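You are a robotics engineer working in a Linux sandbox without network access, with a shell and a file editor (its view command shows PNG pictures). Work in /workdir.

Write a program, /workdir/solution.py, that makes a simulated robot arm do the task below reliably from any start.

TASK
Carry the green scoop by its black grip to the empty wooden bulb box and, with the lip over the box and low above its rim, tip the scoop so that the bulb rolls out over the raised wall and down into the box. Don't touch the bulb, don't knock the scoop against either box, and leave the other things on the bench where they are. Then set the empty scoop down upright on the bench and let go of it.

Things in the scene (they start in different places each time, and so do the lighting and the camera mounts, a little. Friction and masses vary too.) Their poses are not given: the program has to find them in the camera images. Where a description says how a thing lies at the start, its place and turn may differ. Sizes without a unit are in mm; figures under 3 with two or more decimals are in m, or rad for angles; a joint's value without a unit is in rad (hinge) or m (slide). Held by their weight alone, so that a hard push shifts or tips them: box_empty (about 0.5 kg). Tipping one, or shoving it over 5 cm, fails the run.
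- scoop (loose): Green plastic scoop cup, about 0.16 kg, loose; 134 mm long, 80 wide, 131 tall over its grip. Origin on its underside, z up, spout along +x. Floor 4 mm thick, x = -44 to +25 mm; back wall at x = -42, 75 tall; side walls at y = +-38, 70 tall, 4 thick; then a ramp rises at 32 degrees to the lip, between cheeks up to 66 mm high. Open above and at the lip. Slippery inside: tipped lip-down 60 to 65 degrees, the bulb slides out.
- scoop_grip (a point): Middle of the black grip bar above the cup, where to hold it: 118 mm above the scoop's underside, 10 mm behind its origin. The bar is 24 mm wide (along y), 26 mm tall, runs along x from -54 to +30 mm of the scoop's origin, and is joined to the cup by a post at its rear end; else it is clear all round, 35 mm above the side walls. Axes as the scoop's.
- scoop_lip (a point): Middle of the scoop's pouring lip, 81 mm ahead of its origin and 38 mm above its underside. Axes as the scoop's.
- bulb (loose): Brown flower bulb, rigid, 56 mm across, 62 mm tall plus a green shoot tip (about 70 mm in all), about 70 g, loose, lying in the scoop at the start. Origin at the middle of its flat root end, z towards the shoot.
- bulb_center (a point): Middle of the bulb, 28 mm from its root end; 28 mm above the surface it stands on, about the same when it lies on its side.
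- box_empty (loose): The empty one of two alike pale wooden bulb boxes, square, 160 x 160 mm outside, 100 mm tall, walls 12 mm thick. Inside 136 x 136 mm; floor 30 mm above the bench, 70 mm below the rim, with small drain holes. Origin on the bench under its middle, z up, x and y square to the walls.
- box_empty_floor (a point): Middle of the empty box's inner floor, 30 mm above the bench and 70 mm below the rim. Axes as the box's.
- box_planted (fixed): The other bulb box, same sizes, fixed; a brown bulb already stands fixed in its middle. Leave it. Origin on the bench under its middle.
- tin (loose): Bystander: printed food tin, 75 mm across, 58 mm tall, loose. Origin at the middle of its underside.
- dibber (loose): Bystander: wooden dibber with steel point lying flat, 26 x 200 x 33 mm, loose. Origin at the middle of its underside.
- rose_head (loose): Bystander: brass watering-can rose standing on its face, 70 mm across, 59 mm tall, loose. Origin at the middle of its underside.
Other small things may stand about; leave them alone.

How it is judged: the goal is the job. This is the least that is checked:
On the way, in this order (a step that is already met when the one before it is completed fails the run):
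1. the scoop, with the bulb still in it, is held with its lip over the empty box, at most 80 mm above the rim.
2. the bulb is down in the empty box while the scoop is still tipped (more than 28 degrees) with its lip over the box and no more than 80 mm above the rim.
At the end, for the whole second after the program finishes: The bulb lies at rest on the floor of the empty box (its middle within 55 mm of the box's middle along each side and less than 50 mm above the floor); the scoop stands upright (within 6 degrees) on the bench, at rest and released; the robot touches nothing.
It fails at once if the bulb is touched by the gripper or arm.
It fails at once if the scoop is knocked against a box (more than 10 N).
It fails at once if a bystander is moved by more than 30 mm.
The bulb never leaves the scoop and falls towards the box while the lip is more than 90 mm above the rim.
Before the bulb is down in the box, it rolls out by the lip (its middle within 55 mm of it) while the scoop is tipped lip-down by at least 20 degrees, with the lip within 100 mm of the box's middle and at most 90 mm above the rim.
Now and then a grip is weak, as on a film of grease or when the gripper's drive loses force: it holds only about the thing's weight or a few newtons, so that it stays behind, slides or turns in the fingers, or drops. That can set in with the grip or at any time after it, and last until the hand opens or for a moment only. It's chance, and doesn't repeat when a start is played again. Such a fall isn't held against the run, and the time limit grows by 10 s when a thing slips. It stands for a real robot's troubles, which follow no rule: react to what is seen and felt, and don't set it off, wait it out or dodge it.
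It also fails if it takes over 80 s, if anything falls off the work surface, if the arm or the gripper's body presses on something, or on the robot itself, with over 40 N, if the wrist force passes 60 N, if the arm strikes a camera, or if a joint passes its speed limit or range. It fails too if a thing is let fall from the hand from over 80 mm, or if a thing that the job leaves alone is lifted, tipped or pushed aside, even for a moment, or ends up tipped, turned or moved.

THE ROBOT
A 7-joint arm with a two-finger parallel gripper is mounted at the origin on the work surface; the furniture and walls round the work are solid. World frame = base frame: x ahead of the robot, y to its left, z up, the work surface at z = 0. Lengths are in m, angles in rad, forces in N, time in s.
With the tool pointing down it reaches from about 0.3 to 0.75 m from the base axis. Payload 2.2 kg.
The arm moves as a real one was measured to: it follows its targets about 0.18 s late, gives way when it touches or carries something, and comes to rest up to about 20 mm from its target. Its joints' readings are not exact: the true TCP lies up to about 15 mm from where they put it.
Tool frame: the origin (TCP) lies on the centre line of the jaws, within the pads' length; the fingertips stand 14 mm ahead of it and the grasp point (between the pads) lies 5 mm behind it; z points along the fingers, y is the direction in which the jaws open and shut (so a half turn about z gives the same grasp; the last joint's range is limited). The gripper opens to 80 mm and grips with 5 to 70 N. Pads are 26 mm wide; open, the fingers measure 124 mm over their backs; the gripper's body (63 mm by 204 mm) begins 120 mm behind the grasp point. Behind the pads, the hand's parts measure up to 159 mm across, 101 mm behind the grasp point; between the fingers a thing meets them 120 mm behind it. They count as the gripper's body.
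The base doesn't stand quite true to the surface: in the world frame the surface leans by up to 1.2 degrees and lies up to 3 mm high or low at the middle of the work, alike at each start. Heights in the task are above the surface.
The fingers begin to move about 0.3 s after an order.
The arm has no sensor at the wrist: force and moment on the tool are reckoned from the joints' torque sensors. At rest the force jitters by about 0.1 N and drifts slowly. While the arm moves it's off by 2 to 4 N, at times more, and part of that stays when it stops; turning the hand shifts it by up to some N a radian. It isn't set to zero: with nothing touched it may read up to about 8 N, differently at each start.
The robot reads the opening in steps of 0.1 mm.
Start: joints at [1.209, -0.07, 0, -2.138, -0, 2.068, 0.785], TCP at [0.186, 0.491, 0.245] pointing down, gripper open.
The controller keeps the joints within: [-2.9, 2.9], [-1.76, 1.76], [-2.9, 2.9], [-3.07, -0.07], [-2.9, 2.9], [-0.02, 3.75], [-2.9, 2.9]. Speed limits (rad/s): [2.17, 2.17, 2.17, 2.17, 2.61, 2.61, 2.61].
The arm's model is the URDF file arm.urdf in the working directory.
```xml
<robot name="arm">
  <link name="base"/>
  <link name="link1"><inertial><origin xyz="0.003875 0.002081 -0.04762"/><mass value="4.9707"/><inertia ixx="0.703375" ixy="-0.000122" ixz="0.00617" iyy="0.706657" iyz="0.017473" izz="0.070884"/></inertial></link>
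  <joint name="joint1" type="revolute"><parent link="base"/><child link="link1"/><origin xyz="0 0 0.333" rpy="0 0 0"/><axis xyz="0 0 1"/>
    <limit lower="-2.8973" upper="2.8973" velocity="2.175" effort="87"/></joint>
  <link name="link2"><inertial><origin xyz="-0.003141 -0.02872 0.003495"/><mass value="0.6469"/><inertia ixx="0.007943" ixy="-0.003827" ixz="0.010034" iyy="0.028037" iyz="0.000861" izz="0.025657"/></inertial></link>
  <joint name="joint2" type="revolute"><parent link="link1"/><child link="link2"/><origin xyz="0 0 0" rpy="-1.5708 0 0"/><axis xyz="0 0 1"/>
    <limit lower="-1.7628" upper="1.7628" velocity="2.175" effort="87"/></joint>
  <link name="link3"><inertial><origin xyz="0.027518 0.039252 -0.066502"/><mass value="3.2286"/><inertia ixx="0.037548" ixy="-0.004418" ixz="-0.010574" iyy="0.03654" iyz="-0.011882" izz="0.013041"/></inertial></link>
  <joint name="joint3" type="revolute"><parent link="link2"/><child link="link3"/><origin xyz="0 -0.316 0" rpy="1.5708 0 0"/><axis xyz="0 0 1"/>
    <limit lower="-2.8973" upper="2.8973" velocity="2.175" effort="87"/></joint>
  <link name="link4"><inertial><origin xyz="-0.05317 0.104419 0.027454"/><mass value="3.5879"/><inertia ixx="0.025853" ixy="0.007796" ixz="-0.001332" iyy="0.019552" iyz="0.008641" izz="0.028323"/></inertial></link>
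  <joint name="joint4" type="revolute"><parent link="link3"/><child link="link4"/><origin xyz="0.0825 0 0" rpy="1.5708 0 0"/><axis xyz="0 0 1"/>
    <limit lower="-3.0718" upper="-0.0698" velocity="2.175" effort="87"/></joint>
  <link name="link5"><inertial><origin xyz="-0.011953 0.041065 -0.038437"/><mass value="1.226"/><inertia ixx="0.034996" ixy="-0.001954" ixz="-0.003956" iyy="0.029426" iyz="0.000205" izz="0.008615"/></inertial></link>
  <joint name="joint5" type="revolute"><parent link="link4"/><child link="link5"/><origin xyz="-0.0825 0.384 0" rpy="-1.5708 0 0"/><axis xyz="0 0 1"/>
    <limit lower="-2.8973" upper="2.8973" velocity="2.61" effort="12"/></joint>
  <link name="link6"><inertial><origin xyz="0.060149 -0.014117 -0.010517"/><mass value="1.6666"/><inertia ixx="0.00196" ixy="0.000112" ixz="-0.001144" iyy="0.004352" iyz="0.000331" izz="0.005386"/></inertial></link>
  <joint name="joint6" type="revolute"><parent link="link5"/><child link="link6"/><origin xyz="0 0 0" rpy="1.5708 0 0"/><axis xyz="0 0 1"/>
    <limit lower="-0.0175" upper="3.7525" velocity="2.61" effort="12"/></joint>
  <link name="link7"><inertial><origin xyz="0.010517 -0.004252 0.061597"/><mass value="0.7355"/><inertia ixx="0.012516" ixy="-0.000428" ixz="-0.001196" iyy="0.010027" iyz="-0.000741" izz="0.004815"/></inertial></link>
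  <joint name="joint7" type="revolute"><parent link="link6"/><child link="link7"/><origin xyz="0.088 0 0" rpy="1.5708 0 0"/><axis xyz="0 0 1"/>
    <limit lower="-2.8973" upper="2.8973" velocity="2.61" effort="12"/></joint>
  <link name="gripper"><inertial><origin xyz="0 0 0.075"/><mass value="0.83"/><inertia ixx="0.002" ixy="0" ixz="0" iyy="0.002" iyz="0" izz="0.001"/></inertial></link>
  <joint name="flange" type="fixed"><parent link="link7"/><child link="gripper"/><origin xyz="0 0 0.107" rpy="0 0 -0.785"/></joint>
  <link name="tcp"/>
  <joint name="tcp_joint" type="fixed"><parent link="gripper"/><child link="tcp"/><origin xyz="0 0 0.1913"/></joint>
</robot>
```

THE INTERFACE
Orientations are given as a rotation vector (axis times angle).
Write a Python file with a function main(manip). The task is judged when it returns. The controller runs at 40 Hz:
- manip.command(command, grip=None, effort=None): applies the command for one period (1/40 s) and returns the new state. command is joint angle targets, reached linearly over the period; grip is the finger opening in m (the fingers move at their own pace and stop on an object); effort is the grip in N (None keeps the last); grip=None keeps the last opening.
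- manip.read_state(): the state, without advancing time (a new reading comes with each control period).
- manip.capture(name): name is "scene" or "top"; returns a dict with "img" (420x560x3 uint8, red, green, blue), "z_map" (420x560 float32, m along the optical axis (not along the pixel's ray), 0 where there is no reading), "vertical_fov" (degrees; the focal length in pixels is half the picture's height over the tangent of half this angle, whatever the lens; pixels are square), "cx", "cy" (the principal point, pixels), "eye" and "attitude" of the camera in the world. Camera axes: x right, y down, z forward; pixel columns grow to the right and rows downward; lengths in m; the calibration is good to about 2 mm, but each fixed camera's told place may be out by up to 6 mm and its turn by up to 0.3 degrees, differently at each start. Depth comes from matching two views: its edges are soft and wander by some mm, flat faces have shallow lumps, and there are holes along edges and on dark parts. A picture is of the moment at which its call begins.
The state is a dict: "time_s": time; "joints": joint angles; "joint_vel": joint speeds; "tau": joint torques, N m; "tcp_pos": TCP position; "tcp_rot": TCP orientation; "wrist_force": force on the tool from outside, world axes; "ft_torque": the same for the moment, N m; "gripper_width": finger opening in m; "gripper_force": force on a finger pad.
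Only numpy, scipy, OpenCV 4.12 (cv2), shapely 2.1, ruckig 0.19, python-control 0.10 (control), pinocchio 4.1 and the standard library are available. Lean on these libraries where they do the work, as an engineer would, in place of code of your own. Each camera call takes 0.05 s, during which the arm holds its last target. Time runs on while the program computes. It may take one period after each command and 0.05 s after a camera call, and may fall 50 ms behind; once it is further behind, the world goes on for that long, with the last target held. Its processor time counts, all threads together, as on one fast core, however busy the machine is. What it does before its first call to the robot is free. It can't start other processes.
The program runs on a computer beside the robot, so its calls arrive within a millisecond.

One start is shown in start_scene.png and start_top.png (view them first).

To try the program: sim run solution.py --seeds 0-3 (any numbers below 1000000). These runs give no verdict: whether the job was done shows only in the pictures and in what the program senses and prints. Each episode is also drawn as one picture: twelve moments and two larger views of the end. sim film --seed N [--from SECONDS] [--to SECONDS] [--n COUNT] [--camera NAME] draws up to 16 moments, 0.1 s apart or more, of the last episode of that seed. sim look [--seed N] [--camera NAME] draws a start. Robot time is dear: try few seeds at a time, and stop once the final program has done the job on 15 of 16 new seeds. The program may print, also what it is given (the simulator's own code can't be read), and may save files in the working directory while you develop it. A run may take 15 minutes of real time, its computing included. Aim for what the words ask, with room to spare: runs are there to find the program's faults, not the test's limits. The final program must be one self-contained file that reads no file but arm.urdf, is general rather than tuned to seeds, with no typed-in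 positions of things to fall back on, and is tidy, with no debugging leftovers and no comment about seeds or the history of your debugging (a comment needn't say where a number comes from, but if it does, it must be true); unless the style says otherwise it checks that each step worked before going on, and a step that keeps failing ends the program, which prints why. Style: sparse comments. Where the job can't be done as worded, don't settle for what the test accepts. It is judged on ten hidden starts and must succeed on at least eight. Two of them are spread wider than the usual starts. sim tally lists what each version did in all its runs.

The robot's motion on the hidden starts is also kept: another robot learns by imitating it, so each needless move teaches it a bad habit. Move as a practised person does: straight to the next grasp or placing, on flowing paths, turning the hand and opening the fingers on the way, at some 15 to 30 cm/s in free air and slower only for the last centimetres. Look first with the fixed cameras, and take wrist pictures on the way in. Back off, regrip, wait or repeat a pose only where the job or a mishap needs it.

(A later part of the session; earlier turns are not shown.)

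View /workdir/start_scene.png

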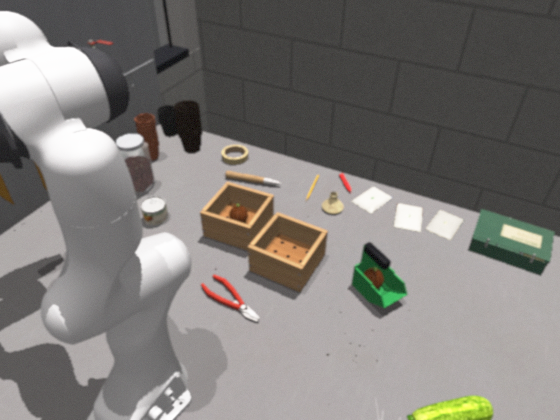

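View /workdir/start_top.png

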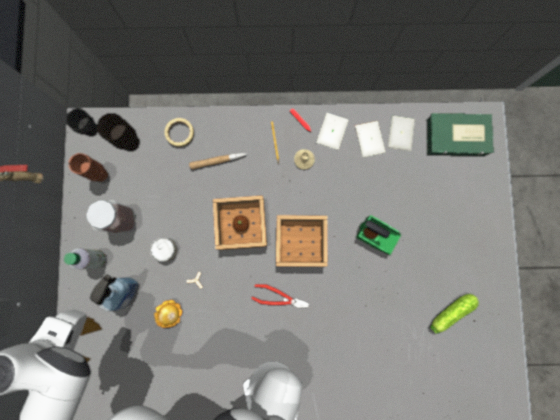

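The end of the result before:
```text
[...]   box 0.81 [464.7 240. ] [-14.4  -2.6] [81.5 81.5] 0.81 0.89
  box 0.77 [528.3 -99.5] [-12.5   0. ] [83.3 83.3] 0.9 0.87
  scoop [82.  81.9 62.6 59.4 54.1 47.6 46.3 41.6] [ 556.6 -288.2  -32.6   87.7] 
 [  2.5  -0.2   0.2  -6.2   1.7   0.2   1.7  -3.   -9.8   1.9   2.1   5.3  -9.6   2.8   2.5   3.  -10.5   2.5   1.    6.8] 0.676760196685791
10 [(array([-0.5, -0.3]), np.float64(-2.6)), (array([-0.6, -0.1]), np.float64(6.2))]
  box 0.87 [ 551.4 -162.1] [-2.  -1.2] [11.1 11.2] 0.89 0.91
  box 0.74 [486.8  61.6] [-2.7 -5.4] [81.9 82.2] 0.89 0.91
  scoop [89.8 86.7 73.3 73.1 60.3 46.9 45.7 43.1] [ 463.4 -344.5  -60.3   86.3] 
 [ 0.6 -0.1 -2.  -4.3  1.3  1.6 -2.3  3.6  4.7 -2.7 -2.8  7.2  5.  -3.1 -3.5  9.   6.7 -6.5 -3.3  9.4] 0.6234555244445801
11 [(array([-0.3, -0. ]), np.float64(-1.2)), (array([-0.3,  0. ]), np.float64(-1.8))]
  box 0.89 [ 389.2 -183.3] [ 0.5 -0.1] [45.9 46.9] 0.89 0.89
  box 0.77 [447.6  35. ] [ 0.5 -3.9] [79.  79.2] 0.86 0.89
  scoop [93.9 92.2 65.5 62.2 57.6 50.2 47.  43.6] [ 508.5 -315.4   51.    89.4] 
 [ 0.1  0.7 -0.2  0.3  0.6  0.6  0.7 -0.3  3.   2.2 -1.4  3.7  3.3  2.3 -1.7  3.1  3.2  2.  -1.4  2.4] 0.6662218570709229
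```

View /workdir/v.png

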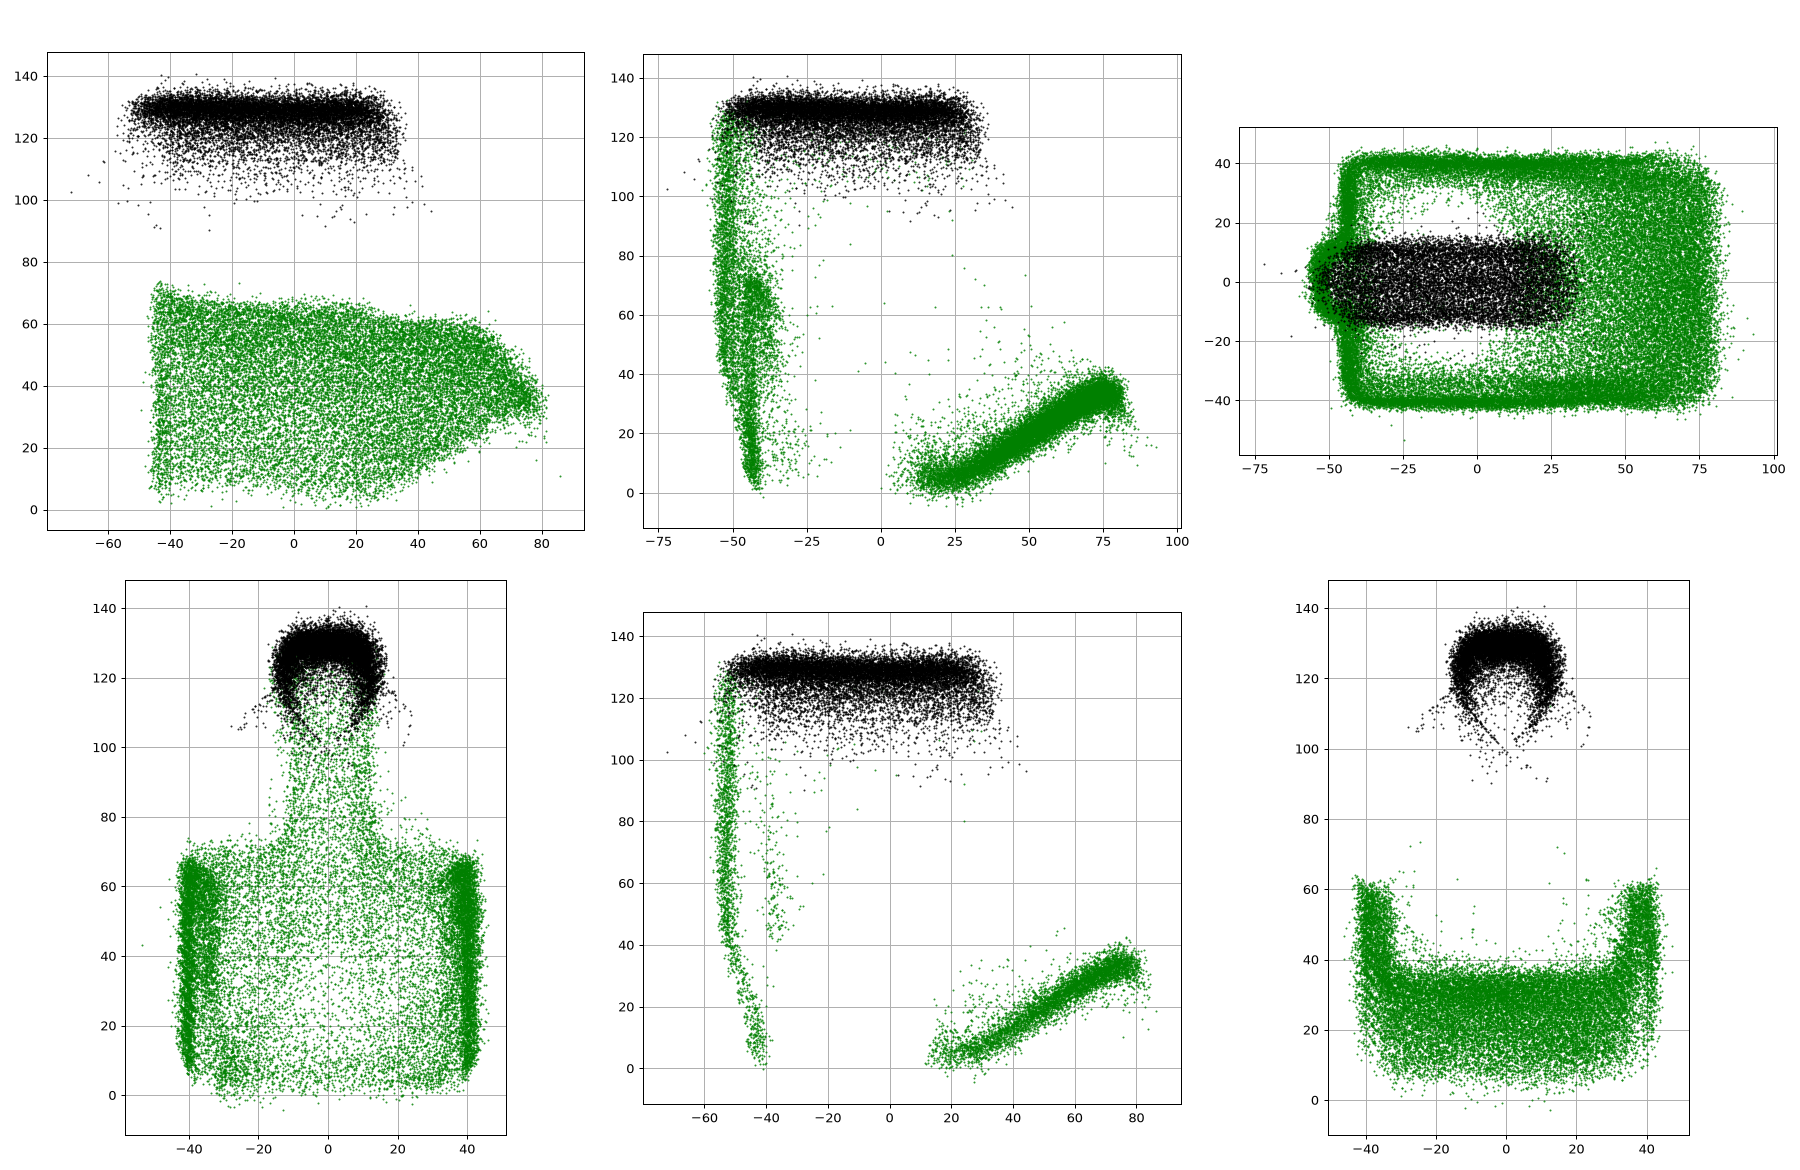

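```bash
cd /workdir; cat per.py > ex.py; cat >> ex.py <<'E'
import pinocchio as pin, pickle, os
model=pin.buildModelFromUrdf('arm.urdf');data=model.createData();fid=model.getFrameId('tcp')
FLIP=np.diag([1.,-1,-1,1])
def fk(q):
    pin.framesForwardKinematics(model,data,q);return data.oMf[fid].homogeneous.copy()
def ik(T,q,n=3):
    q=q.copy()
    for _ in range(n):
        C=fk(q);J=pin.computeFrameJacobian(model,data,q,fid,pin.LOCAL_WORLD_ALIGNED)
        e=np.r_[T[:3,3]-C[:3,3],pin.log3(T[:3,:3]@C[:3,:3].T)]
        Ji=J.T@np.linalg.inv(J@J.T+1e-4*np.eye(6));z=np.zeros(7);z[2]=-.1*q[2]
        q+=Ji@e+z-Ji@(J@z)
    return q
def main(manip):
    shots={n:manip.capture(n) for n in('top','scene')}
    B={n:bench_frame(View(shots[n])) for n in shots}
    V={n:View(shots[n],inv(B[n])) for n in B}
    W=B['scene']
    bx=[fit_box(V['top'],T)[0] for T,s in find_boxes(V['top'])]
    v=V['top']
    hs=[np.median(v.xyz[v.valid&(np.linalg.norm(v.xyz[...,:2]-b[:2,3],axis=2)<.02)][:,2]) for b in bx]
    box=bx[np.argmin(hs)]
    p=v.xyz[v.green&v.valid&(v.xyz[...,2]>.01)&(v.xyz[...,2]<.14)]
    g=cv2.blur(to_grid(p),(21,21));c=ORIGIN+CELL*np.array(np.unravel_index(g.argmax(),g.shape))
    r=[]
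    for a in np.arange(8)*np.pi/4:
        T=pose([*c,0],a)@pose([-.02,0,0]); r.append(fit(scoop_parts(V.values(),T,100),T,(0,1,5),8))
    S=max(r,key=lambda x:x[1])[0];S=fit(scoop_parts(V.values(),S),S,(0,1,5))[0]
    st=manip.read_state();q=np.array(st['joints']);H=inv(W)@fk(q)@FLIP
    x=np.r_[H[:3,3],yaw_of(H),0];log=[];caps=[];I=np.zeros(7);hist=[q]*8
    def go(y,T,grip=None,hold=0.,cap=None):
        nonlocal x,q,st,I
        n=int(T*40)
        for k in range(n+int(hold*40)):
            s=min(1,(k+1)/n);s=s**3*(10-15*s+6*s*s);z=x+(y-x)*s
            q=ik(W@pose(z[:3],z[3],z[4])@FLIP,q);hist.append(q)
            if k>n+8: I+=0.06*(q-st['joints'])
            st=manip.command(q+I,grip,70);log.append((q,q+I,st))
        x=y.copy()
        if cap: caps.append((cap,st,{n:manip.capture(n) for n in shots}))
    ys=yaw_of(S);f=1
    if abs(ys+.5)>np.pi/2: ys-=np.pi*np.sign(ys);f=-1
    G=apply(S,GRIP);t=-.45*f
    y=np.r_[G+[0,0,.1],ys,t];go(y,3.5,None,1,'hover')
    y[2]-=.05;go(y,.7,None,1,'hover2')
    y[2]-=.052;go(y,.8,None,1,'at')
    go(y,.1,0.,1.2,'closed')
    y[2]=.25;go(y,1.2,None,1,'lift')
    a=ys+(np.pi if f<0 else 0);a2=np.pi/2+.5;da=(a2-a+np.pi)%(2*np.pi)-np.pi
    d=np.array([np.cos(a2),np.sin(a2)])
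    y=np.r_[box[:2,3]-d*.115,.25,ys+da,t];go(y,2.5,None,1,'over')
    for th in (25,50,60,70):
        R=rot([0,np.radians(th),0])@(LIP-GRIP)
        y[:2]=box[:2,3]-d*(.025+R[0]);y[4]=t+f*np.radians(th);go(y,.8,None,.6,'tip%d'%th)
    y[4]=t;go(y,1.5)
    y=np.r_[G[:2],.25,ys,t];go(y,2.5,None,.5,'back')
    y[2]=.135;go(y,1)
    y[2]=.108;go(y,1.2,None,.5,'down')
    go(y,.1,.08,1);y[2]=.25;go(y,1,None,.3,'end')
    pickle.dump(dict(log=log,caps=caps,B=B,S=S,box=box,shots=shots),open('data/ex_%d.pkl'%(S[0,3]*1e3),'wb'));print(S,box)
E
sim run ex.py --seeds 3-3; sim run ex.py --seeds 5-5; ls data pics
```

```text
seed 3: ran (33.21 s, 0.31 s of it while the program computed)
  peaks (forces smoothed over 0.04 s; joint_speed as a share of its limit): {'wrist_N': 3.62, 'joint_speed': 0.73}
  printed:
    [[ 0.99645903 -0.08407969  0.          0.4043021 ]
     [ 0.08407969  0.99645903  0.         -0.32725021]
     [ 0.          0.          1.          0.        ]
     [ 0.          0.          0.          1.        ]] [[ 0.99940137 -0.03459625  0.          0.53555205]
     [ 0.03459625  0.99940137  0.         -0.05101355]
     [ 0.          0.          1.          0.        ]
     [ 0.          0.          0.          1.        ]]
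seed 3 drawn, picture: /workdir/pics/film_13_3.png
1 run
seed 5: ran (33.62 s, 0.72 s of it while the program computed)
  peaks (forces smoothed over 0.04 s; joint_speed as a share of its limit): {'wrist_N': 7.17, 'joint_speed': 0.72}
  printed:
    [[ 0.49256739 -0.87027431  0.          0.52613894]
     [ 0.87027431  0.49256739  0.         -0.46646596]
     [ 0.          0.          1.          0.        ]
     [ 0.          0.          0.          1.        ]] [[ 0.99633223 -0.08556918  0.          0.48625721]
     [ 0.08556918  0.99633223  0.          0.11176426]
     [ 0.          0.          1.          0.        ]
     [ 0.          0.          0.          1.        ]]
seed 5 drawn, picture: /workdir/pics/film_14_5.png
1 run
data:
ex_404.pkl
ex_526.pkl
s0.pkl
s1.pkl
s10.pkl
s11.pkl
s2.pkl
s3.pkl
s4.pkl
s5.pkl
s6.pkl
s7.pkl
s8.pkl
s9.pkl

pics:
film_13_3.png
film_14_5.png
look_1.png
```

View /workdir/pics/film_13_3.png

```bash
cd /workdir; cat > v2.py <<'E'
from ex import *
import matplotlib; matplotlib.use('Agg'); import matplotlib.pyplot as plt
fig,ax=plt.subplots(5,2,figsize=(22,16));rows=[]
for c,f in enumerate(('404','526')):
    d=pickle.load(open('data/ex_%s.pkl'%f,'rb'));L=d['log']
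    t=np.array([l[2]['time_s'] for l in L]);qd=np.array([l[0] for l in L]);qc=np.array([l[1] for l in L]);q=np.array([l[2]['joints'] for l in L])
    ax[0,c].plot(t,qc-q);ax[0,c].set_ylim(-.06,.06);ax[0,c].legend(range(1,8))
    pd=np.array([fk(x)[:3,3] for x in qd]);p=np.array([l[2]['tcp_pos'] for l in L])
    ax[1,c].plot(t[7:],(p[7:]-pd[:-7])*1e3)
    ax[2,c].plot(t,[l[2]['wrist_force'] for l in L]);ax[3,c].plot(t,[l[2]['ft_torque'] for l in L])
    ax[4,c].plot(t,[[l[2]['gripper_force'],l[2]['gripper_width']*1e3] for l in L])
    for a in ax[:,c]:
        a.grid()
        for k in d['caps']: a.axvline(k[1]['time_s'],c='k',lw=.4)
    for n,sl in (('top',np.s_[130:350,200:460]),('scene',np.s_[90:310,190:450])):
        rows.append(np.hstack([cv2.resize(k[2][n]['img'][sl][...,::-1],None,fx=1.25,fy=1.25,interpolation=cv2.INTER_CUBIC) for k in d['caps'] if k[0] in('hover','at','lift','over','tip50','tip70')]))
cv2.imwrite('v2.png',np.vstack(rows))
plt.tight_layout();plt.savefig('v.png',dpi=88)
E
python3 v2.py
```

View /workdir/v.png

View /workdir/v2.png

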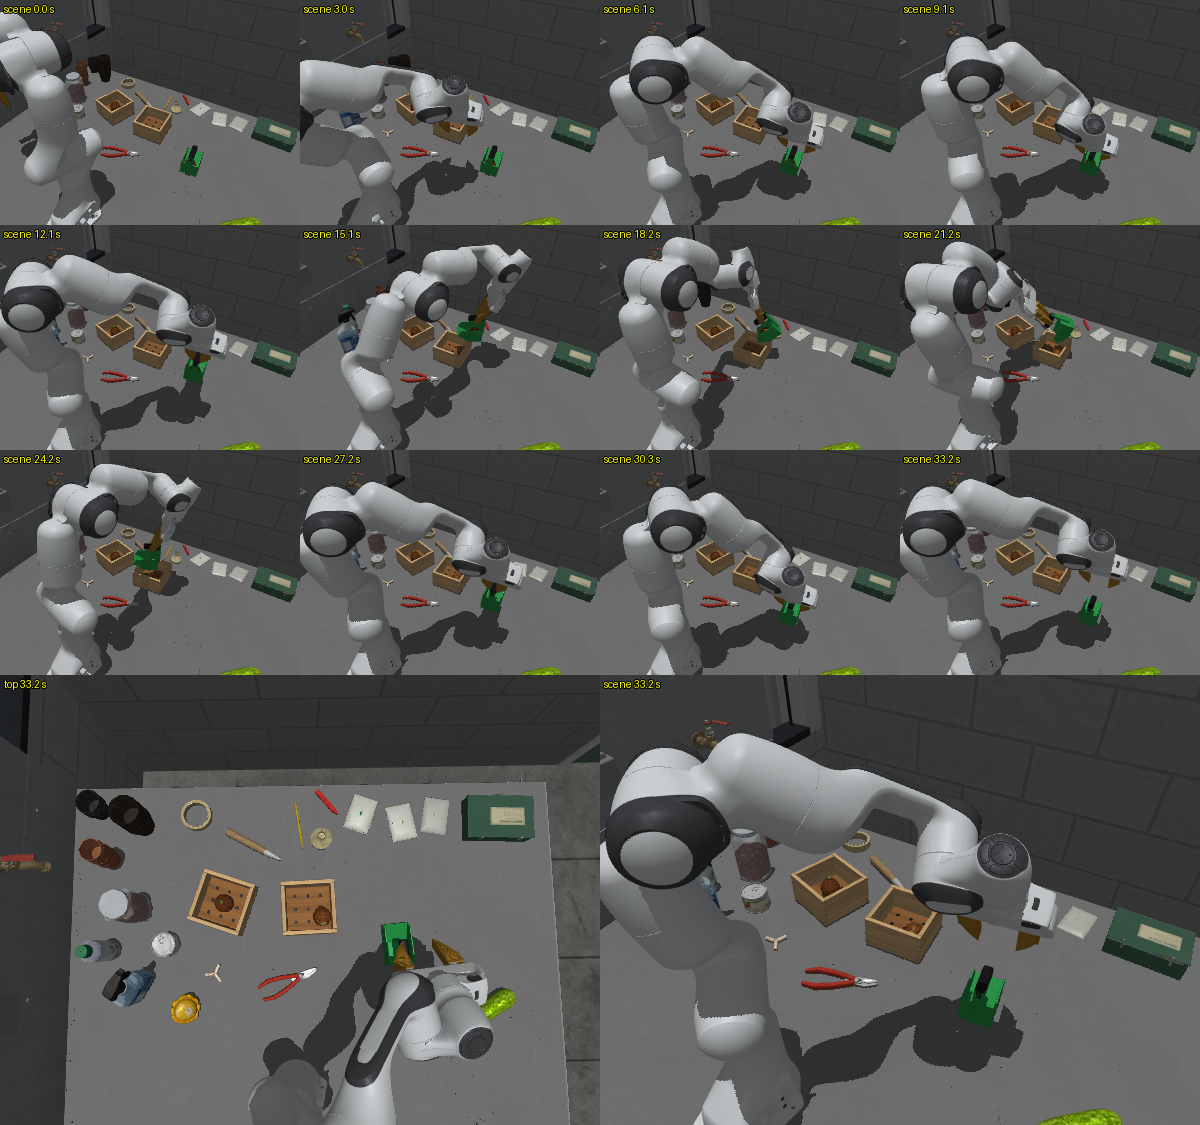

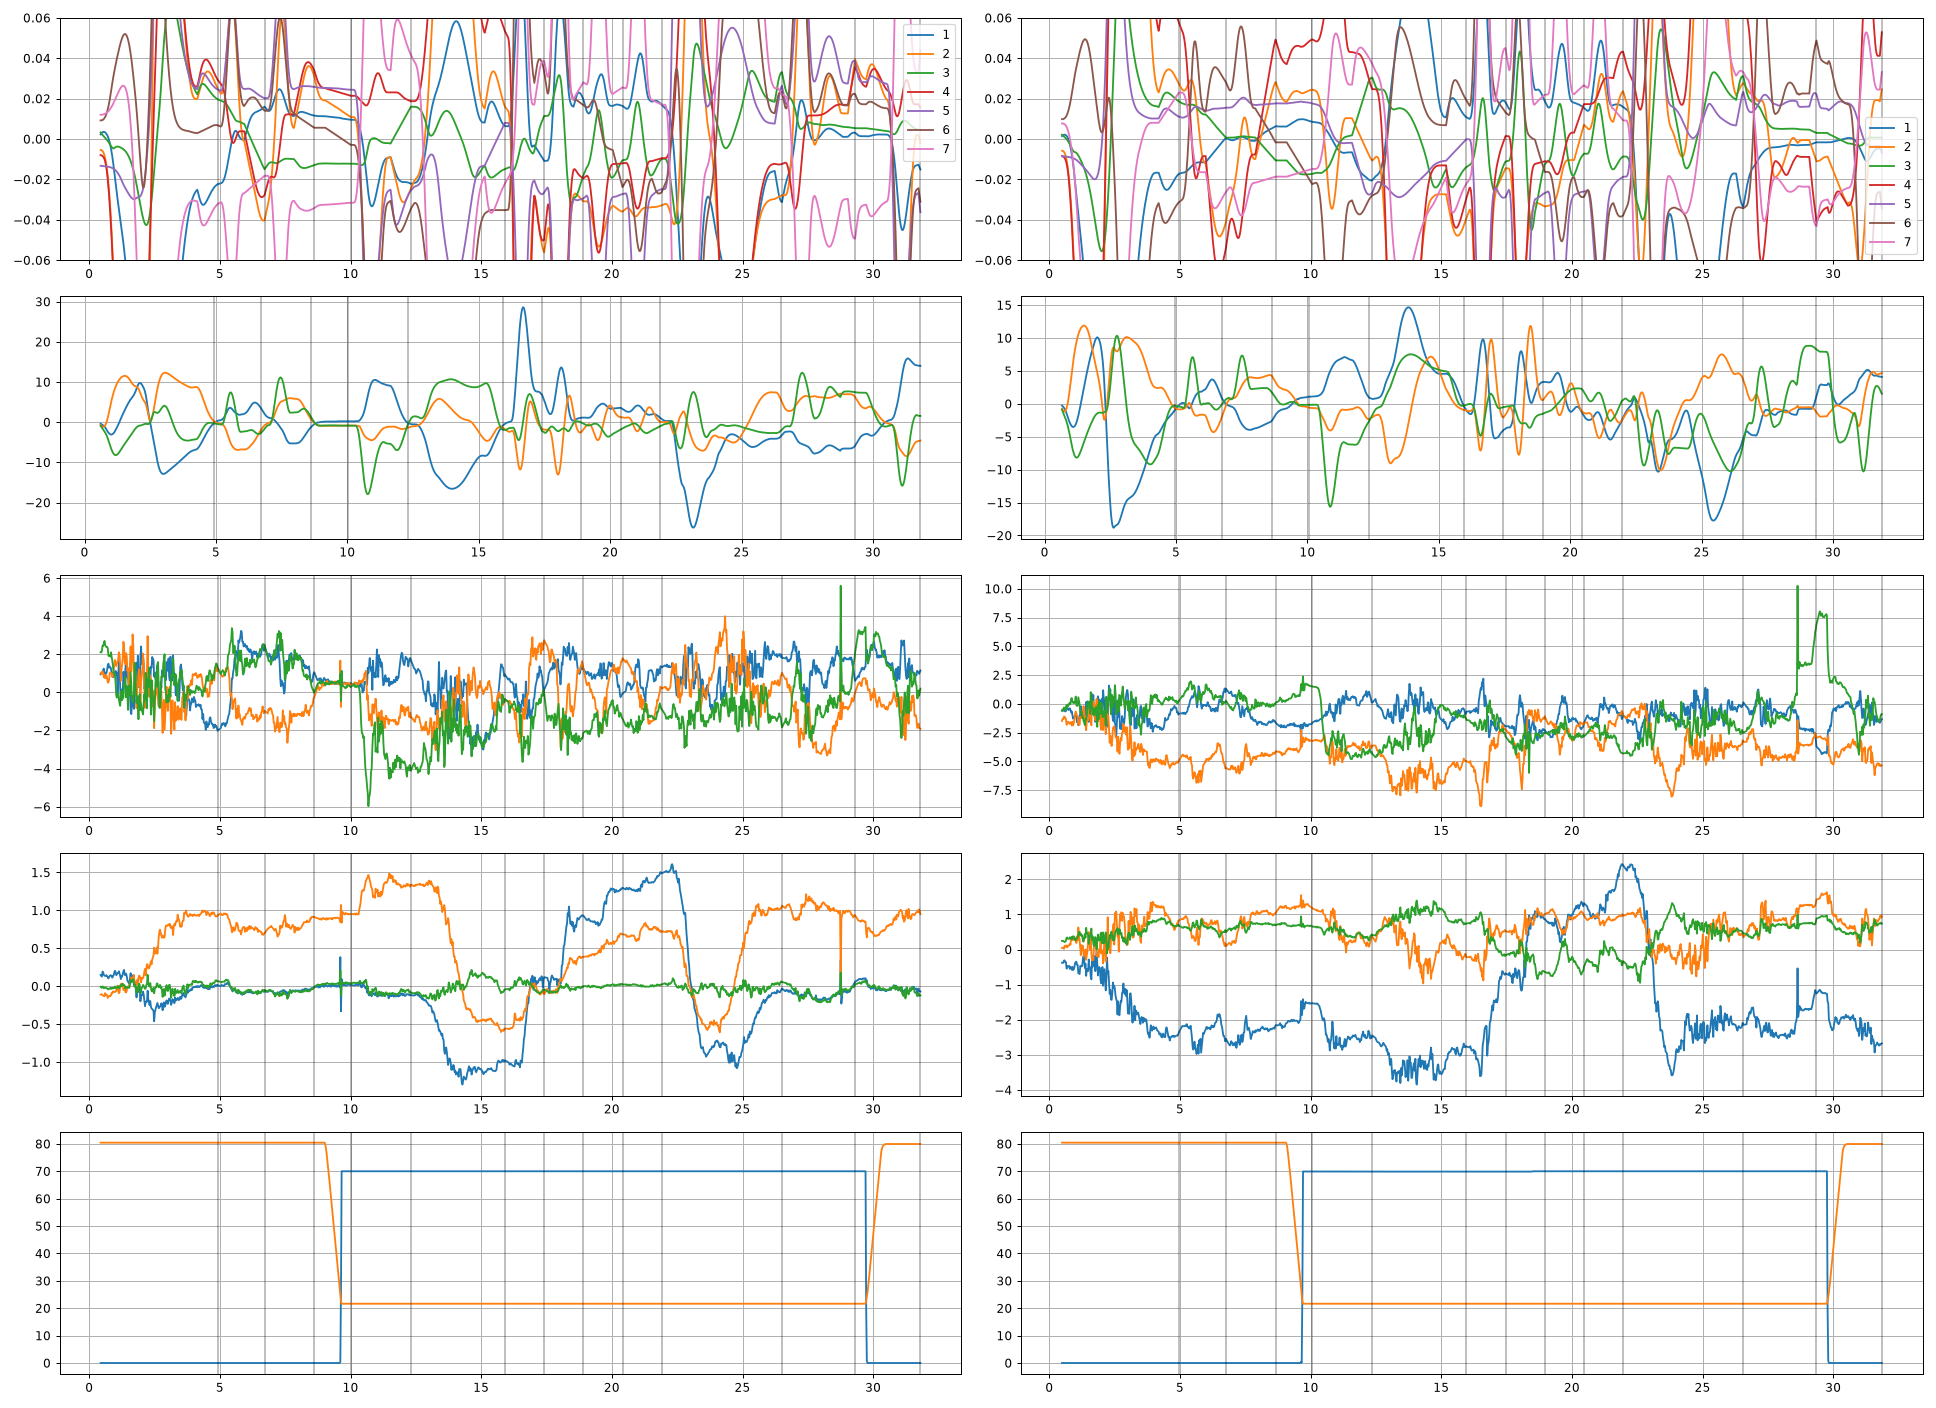

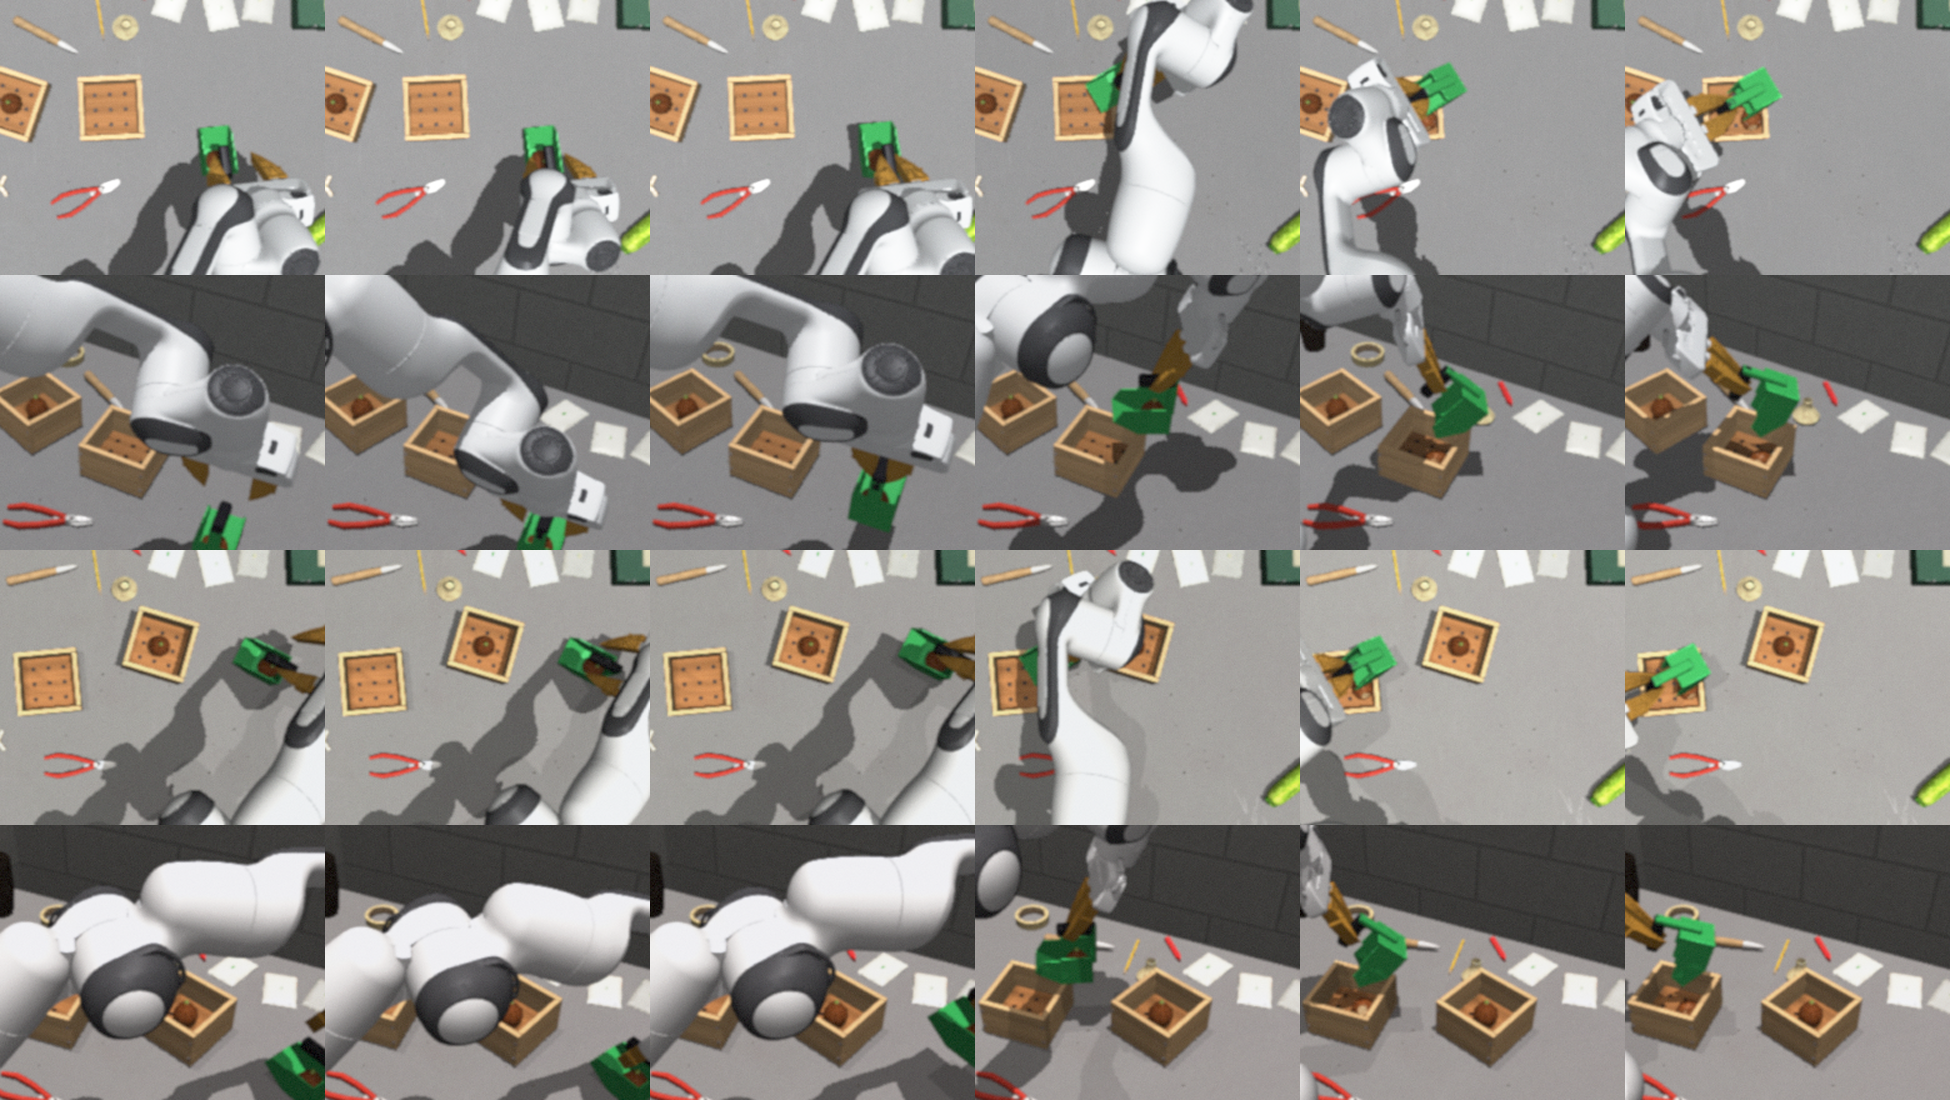

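```bash
cd /workdir; cat > v3.py <<'E'
from ex import *
import matplotlib; matplotlib.use('Agg'); import matplotlib.pyplot as plt
from scipy.signal import savgol_filter as sg
np.set_printoptions(precision=3,suppress=True,linewidth=170)
fig,ax=plt.subplots(4,4,figsize=(22,18));ax=ax.ravel()
for c,f in enumerate(('404','526')):
    d=pickle.load(open('data/ex_%s.pkl'%f,'rb'));L=d['log']
    t=np.array([l[2]['time_s'] for l in L]);qc=np.array([l[1] for l in L]);q=np.array([l[2]['joints'] for l in L]);v=np.array([l[2]['joint_vel'] for l in L])
    a=sg(v,7,2,deriv=1,delta=.025,axis=0)
    for j in range(7):
        m=abs(v[:,j])>.01
        A=np.c_[v[:,j],np.sign(v[:,j]),a[:,j],np.ones(len(t))];e=(qc-q)[:,j]
        k=np.linalg.lstsq(A[m],e[m],rcond=None)[0];print(j,k,np.std((A@k-e)[m]).round(4))
        ax[j].plot(v[:,j],e-k[0]*v[:,j]-k[2]*a[:,j],'.-',ms=2,lw=.3);ax[j].set_xlim(-.3,.3);ax[j].grid(True)
    W=d['B']['scene'];rel=None
    for name,st,sh in d['caps']:
        H=inv(W)@fk(np.array(st['joints']))@FLIP
        V={n:View(sh[n],inv(d['B'][n])) for n in sh}
        if name=='closed': rel=inv(H)@d['S']
        if name in('hover','hover2'):
            for k,n in enumerate(V):
                w=V[n];p=apply(inv(H),w.xyz[w.smooth&w.wood])*1e3;ok=(abs(p-[0,0,50])<[60,90,80]).all(1);p=p[ok]
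                print(name,n,len(p),np.percentile(np.dstack(w.hsv)[w.smooth&w.wood][ok],[5,50,95],axis=0).ravel() if len(p) else 0)
                ax[8+c*4].plot(p[:,1],p[:,2],'.',c='rb'[k],ms=3);ax[9+c*4].plot(p[:,0],p[:,2],'.',c='rb'[k],ms=3);ax[10+c*4].plot(p[:,1],p[:,0],'.',c='rb'[k],ms=3)
        if rel is not None:
            E=H@rel if name!='end' else d['S']
            o=[]
            for vs in ([V['top']],[V['scene']],list(V.values())):
                P=scoop_parts(vs,E)[::2]
                if sum(len(p[1]) for p in P)<20: continue
                S,s=fit(P,E);D=inv(E)@S
                o.append('%4d %.2f %s %s'%(sum(len(p[1]) for p in P),s,np.round((apply(S,GRIP)-apply(E,GRIP))*1e3),np.round(np.degrees(pin.log3(D[:3,:3])))))
            print(name,' | '.join(o))
for a in ax[8:]: a.set_aspect('equal');a.grid(True)
plt.tight_layout();plt.savefig('v.png',dpi=88)
E
python3 v3.py
```

View /workdir/v.png

```text
0 [ 0.16   0.013  0.013 -0.007] 0.007
1 [ 0.221  0.022  0.028 -0.006] 0.013
2 [0.153 0.01  0.015 0.004] 0.0084
3 [0.241 0.017 0.023 0.008] 0.0152
4 [0.158 0.024 0.011 0.   ] 0.0053
5 [ 0.179  0.023  0.013 -0.007] 0.0089
6 [0.164 0.029 0.013 0.001] 0.0081
hover top 375 [ 17.  112.2  93.   19.  164.  143.   20.  173.  175. ]
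hover scene 297 [ 17.  100.   80.8  19.  172.   85.   20.  191.   90. ]
hover2 top 290 [ 17.    89.9   92.45  19.   163.   139.    20.   172.   171.  ]
hover2 scene 237 [ 17.   95.8  81.   18.  170.   85.   20.  192.2  90. ]
closed  214 0.94 [-5. -9. -3.] [ 7. -2. -1.] |  263 0.94 [-0.  5.  4.] [-1. -0.  1.] |  477 0.93 [ 0. -4.  1.] [ 4. -0. -2.]
lift  270 0.91 [-3. -5. -2.] [ 2. -6.  1.] |  325 0.90 [3. 3. 3.] [ 1. -0. -2.] |  595 0.88 [ 2. -2.  2.] [ 3. -1. -2.]
over  235 0.97 [6. 6. 1.] [ 1.  2. -0.] |  305 0.94 [-1.  9.  5.] [-4. -1.  0.] |  540 0.95 [ 0. 12.  5.] [-2.  1.  1.]
tip25  263 0.94 [-6. 17.  2.] [-2.  4.  1.] |  263 0.94 [-6. 17.  2.] [-2.  4.  1.]
tip50  279 0.87 [-13.   4.  -0.] [-8. -1.  4.] |  298 0.90 [-11.  18.   0.] [-2.  1.  0.] |  577 0.88 [-7.  9.  0.] [-3. -1.  2.]
tip60  325 0.92 [-5.  9. -1.] [ 1. -1.  1.] |  295 0.93 [-12.  15.   2.] [-2. -1.  1.] |  620 0.92 [-10.  10.  -1.] [-3. -1.  1.]
tip70  235 0.91 [-14.   6.  -5.] [-6.  0.  2.] |  304 0.92 [-11.  18.  -5.] [1. 3. 0.] |  539 0.90 [-10.  11.  -5.] [-1.  1.  0.]
back  330 0.93 [ 2. -7.  0.] [ 5. -2.  1.] |  329 0.92 [5. 0. 4.] [ 2.  1. -1.] |  659 0.92 [ 4. -3.  2.] [ 3. -0. -2.]
down  251 0.89 [-3. -3.  1.] [1. 0. 1.] |  274 0.95 [2. 2. 4.] [0. 1. 1.] |  525 0.91 [ 1. -0.  3.] [ 1. -0.  0.]
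end  282 0.93 [-7.  4.  0.] [-0.  1. -0.] |  269 0.89 [1. 9. 4.] [-0.  3.  1.] |  551 0.88 [-1.  6.  3.] [-1.  2.  1.]
0 [ 0.162  0.013  0.01  -0.007] 0.0073
1 [ 0.236  0.016  0.028 -0.007] 0.0167
2 [0.151 0.01  0.016 0.004] 0.0079
3 [0.233 0.026 0.019 0.009] 0.0146
4 [ 0.165  0.018  0.011 -0.002] 0.0057
5 [ 0.176  0.025  0.013 -0.007] 0.0097
6 [0.168 0.026 0.015 0.002] 0.0081
hover top 521 [ 17. 115.  72.  18. 171.  99.  19. 186. 131.]
hover scene 181 [ 16. 108.  55.  18. 180.  65.  20. 215.  89.]
hover2 top 495 [ 16.  115.7  70.7  18.  172.   99.   19.  187.3 137. ]
hover2 scene 164 [ 15.   108.15  56.15  18.   179.5   64.    20.   216.85  88.  ]
closed  248 0.95 [ 2. -0.  2.] [ 1. -1.  1.] |  330 0.95 [4. 2. 5.] [-0.  2.  0.] |  578 0.94 [2. 2. 3.] [-1.  1.  1.]
lift  299 0.94 [ 5. -3.  1.] [ 3. -1.  1.] |  310 0.92 [3. 4. 5.] [-2.  4.  1.] |  609 0.93 [ 4. -0.  3.] [-0.  1.  1.]
over  158 0.91 [ 4. 19. 15.] [1. 3. 6.] |  283 0.94 [2. 6. 7.] [-1.  2.  0.] |  441 0.93 [4. 4. 6.] [-0.  0.  1.]
tip25   68 0.97 [-9. -3.  8.] [-10.  -1.  -0.] |  338 0.95 [-3. 12. 12.] [-0.  6.  1.] |  406 0.94 [ 0.  7. 12.] [0. 2. 0.]
tip50  319 0.90 [-2.  7.  6.] [-0. -0.  5.] |  290 0.93 [-10.  14.   8.] [-1.  3.  1.] |  609 0.91 [-5.  9.  6.] [-0.  1.  2.]
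tip60  348 0.89 [-5.  9.  5.] [1. 1. 4.] |  290 0.91 [-9. 11.  5.] [-0.  2.  1.] |  638 0.90 [-7.  9.  5.] [0. 1. 1.]
tip70  343 0.86 [-12.  15.   7.] [-1.  1.  0.] |  281 0.94 [-6.  7.  5.] [ 0. -1.  1.] |  624 0.90 [-11.  14.   7.] [-0.  1.  1.]
back  341 0.92 [ 6. -4.  1.] [ 4. -3. -0.] |  331 0.97 [5. 3. 4.] [-3.  2.  1.] |  672 0.93 [ 4. -1.  2.] [-2. -2.  2.]
down  300 0.93 [ 0. -2.  2.] [-0. -1.  0.] |  290 0.95 [ 7. -1.  4.] [1. 3. 0.] |  590 0.94 [ 4. -1.  3.] [-0.  0.  1.]
end  336 0.92 [ 5. -2.  2.] [ 2. -0. -0.] |  292 0.94 [ 6. -2.  3.] [ 1.  0. -0.] |  628 0.93 [ 4. -1.  2.] [-0.  0.  0.]
```

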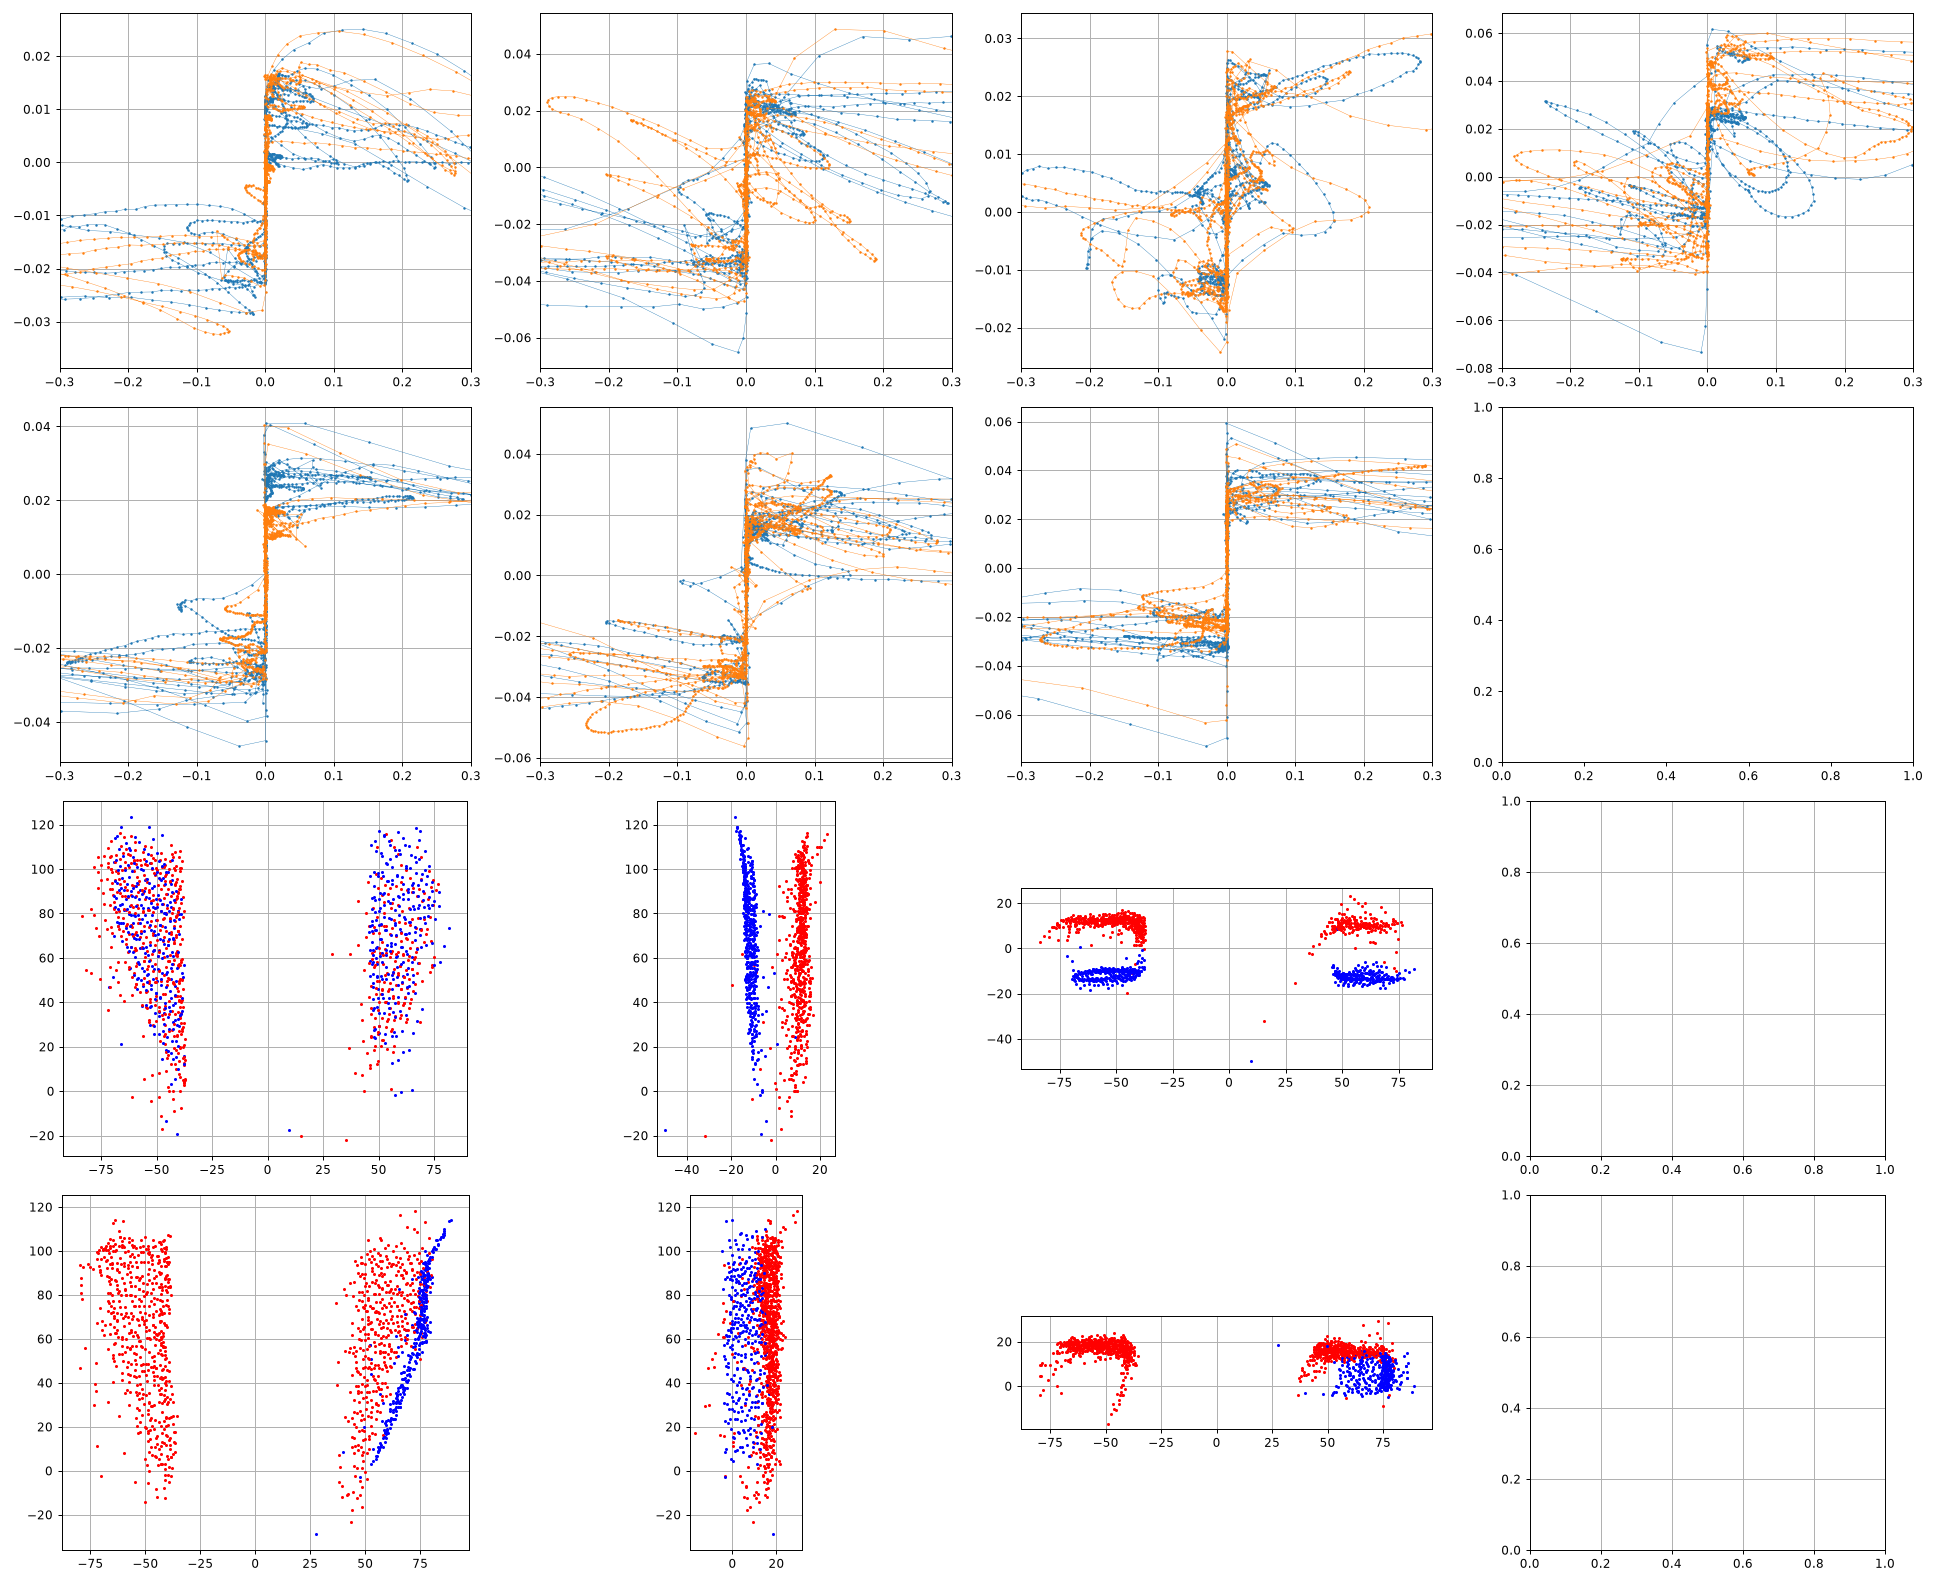

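```bash
cd /workdir; cat > id.py <<'E'
from ex import *
from scipy.signal import savgol_filter as sg
from scipy.optimize import least_squares
np.set_printoptions(precision=3,suppress=True,linewidth=170)
D=[]
for f in('404','526'):
    L=pickle.load(open('data/ex_%s.pkl'%f,'rb'))['log']
    t=np.array([l[2]['time_s'] for l in L]);qc=np.array([l[1] for l in L]);q=np.array([l[2]['joints'] for l in L]);v=np.array([l[2]['joint_vel'] for l in L])
    a=sg(v,7,2,deriv=1,delta=.025,axis=0)
    J=np.array([pin.computeFrameJacobian(model,data,x,fid,pin.LOCAL_WORLD_ALIGNED) for x in q])
    Ma=np.array([pin.rnea(model,data,x,y,z)-pin.rnea(model,data,x,0*y,0*y) for x,y,z in zip(q,v,a)])
    D.append((t,qc,q,v,a,J,Ma))
def res(p,dl,off):
    Kq,Dq,F,b,arm=p[:35].reshape(5,7);kx,kr,dx,dr=p[35:39];o=[]
    for t,qc,q,v,a,J,Ma in D:
        e=np.array([np.interp(t-dl,t,qc[:,j]) for j in range(7)]).T-q
        Jf=J.copy();
        Jv=J[:,:3]-off*0
        A=np.einsum('nki,nkj->nij',J[:,:3],J[:,:3]);Bm=np.einsum('nki,nkj->nij',J[:,3:],J[:,3:])
        K=kx*A+kr*Bm+np.diag(Kq);Dm=dx*A+dr*Bm+np.diag(Dq)
        r=np.einsum('nij,nj->ni',K,e)-np.einsum('nij,nj->ni',Dm,v)-Ma-arm*a-F*np.sign(v)-b
        r=r/np.einsum('nii->ni',K)
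        o.append(r[abs(v)>.015])
    return np.concatenate(o)
p0=np.r_[[40,30,50,25,35,25,10],[4,6,5,5,3,2,1],[1]*7,[0]*7,[.1]*7,400,15,37,2]
for dl in(0,.0125,.025,.05):
    r=least_squares(res,p0,args=(dl,0),loss='soft_l1',f_scale=.003,max_nfev=25,x_scale=abs(p0)+.3)
    print(dl,np.std(r.fun),np.median(abs(r.fun)));print(r.x[:35].reshape(5,7),r.x[35:])
E
python3 id.py
```

```text
0 0.004468765376269451 0.0022818586865109595
[[ 78.329  23.882  70.454  21.585 117.824  63.183  19.959]
 [ 13.42    4.898  10.407   6.807  17.708   9.683   3.231]
 [  1.066   0.812   1.132   0.656   3.024   1.763   0.933]
 [ -0.848  -1.744   0.142   1.887  -0.107   0.028   0.026]
 [  0.865   0.41    0.967   0.619   1.258   0.79    0.29 ]] [266.228  24.212  36.867   4.763]
0.0125 0.004022051471785449 0.0021162583586079725
[[ 78.683  28.785  66.39   21.914 124.872  66.056  20.085]
 [ 12.545   5.699   9.042   6.692  17.413   9.424   3.029]
 [  1.041   0.929   1.079   0.676   3.176   1.834   0.953]
 [ -0.866  -1.867   0.116   1.966  -0.127   0.044   0.026]
 [  0.709   0.47    0.78    0.554   1.094   0.701   0.252]] [282.767  25.491  36.069   4.706]
0.025 0.0036456944970499096 0.001986065772201044
[[ 80.11   34.426  62.364  22.156 132.787  69.139  19.974]
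 [ 11.815   6.541   7.745   6.549  17.077   9.142   2.792]
 [  1.024   1.065   1.026   0.699   3.343   1.908   0.967]
 [ -0.89   -2.007   0.089   2.048  -0.148   0.061   0.025]
 [  0.553   0.518   0.602   0.482   0.907   0.601   0.211]] [300.947  26.85   35.106   4.627]
0.05 0.0032297288917244094 0.0017921232929684952
[[ 87.46   47.058  57.557  23.198 149.095  75.505  18.94 ]
 [ 10.763   8.143   5.593   6.316  15.764   8.325   2.211]
 [  1.049   1.342   0.962   0.768   3.689   2.065   0.98 ]
 [ -0.965  -2.309   0.051   2.228  -0.174   0.094   0.023]
 [  0.28    0.542   0.32    0.342   0.511   0.385   0.131]] [338.33   29.82   31.8     4.386]
```

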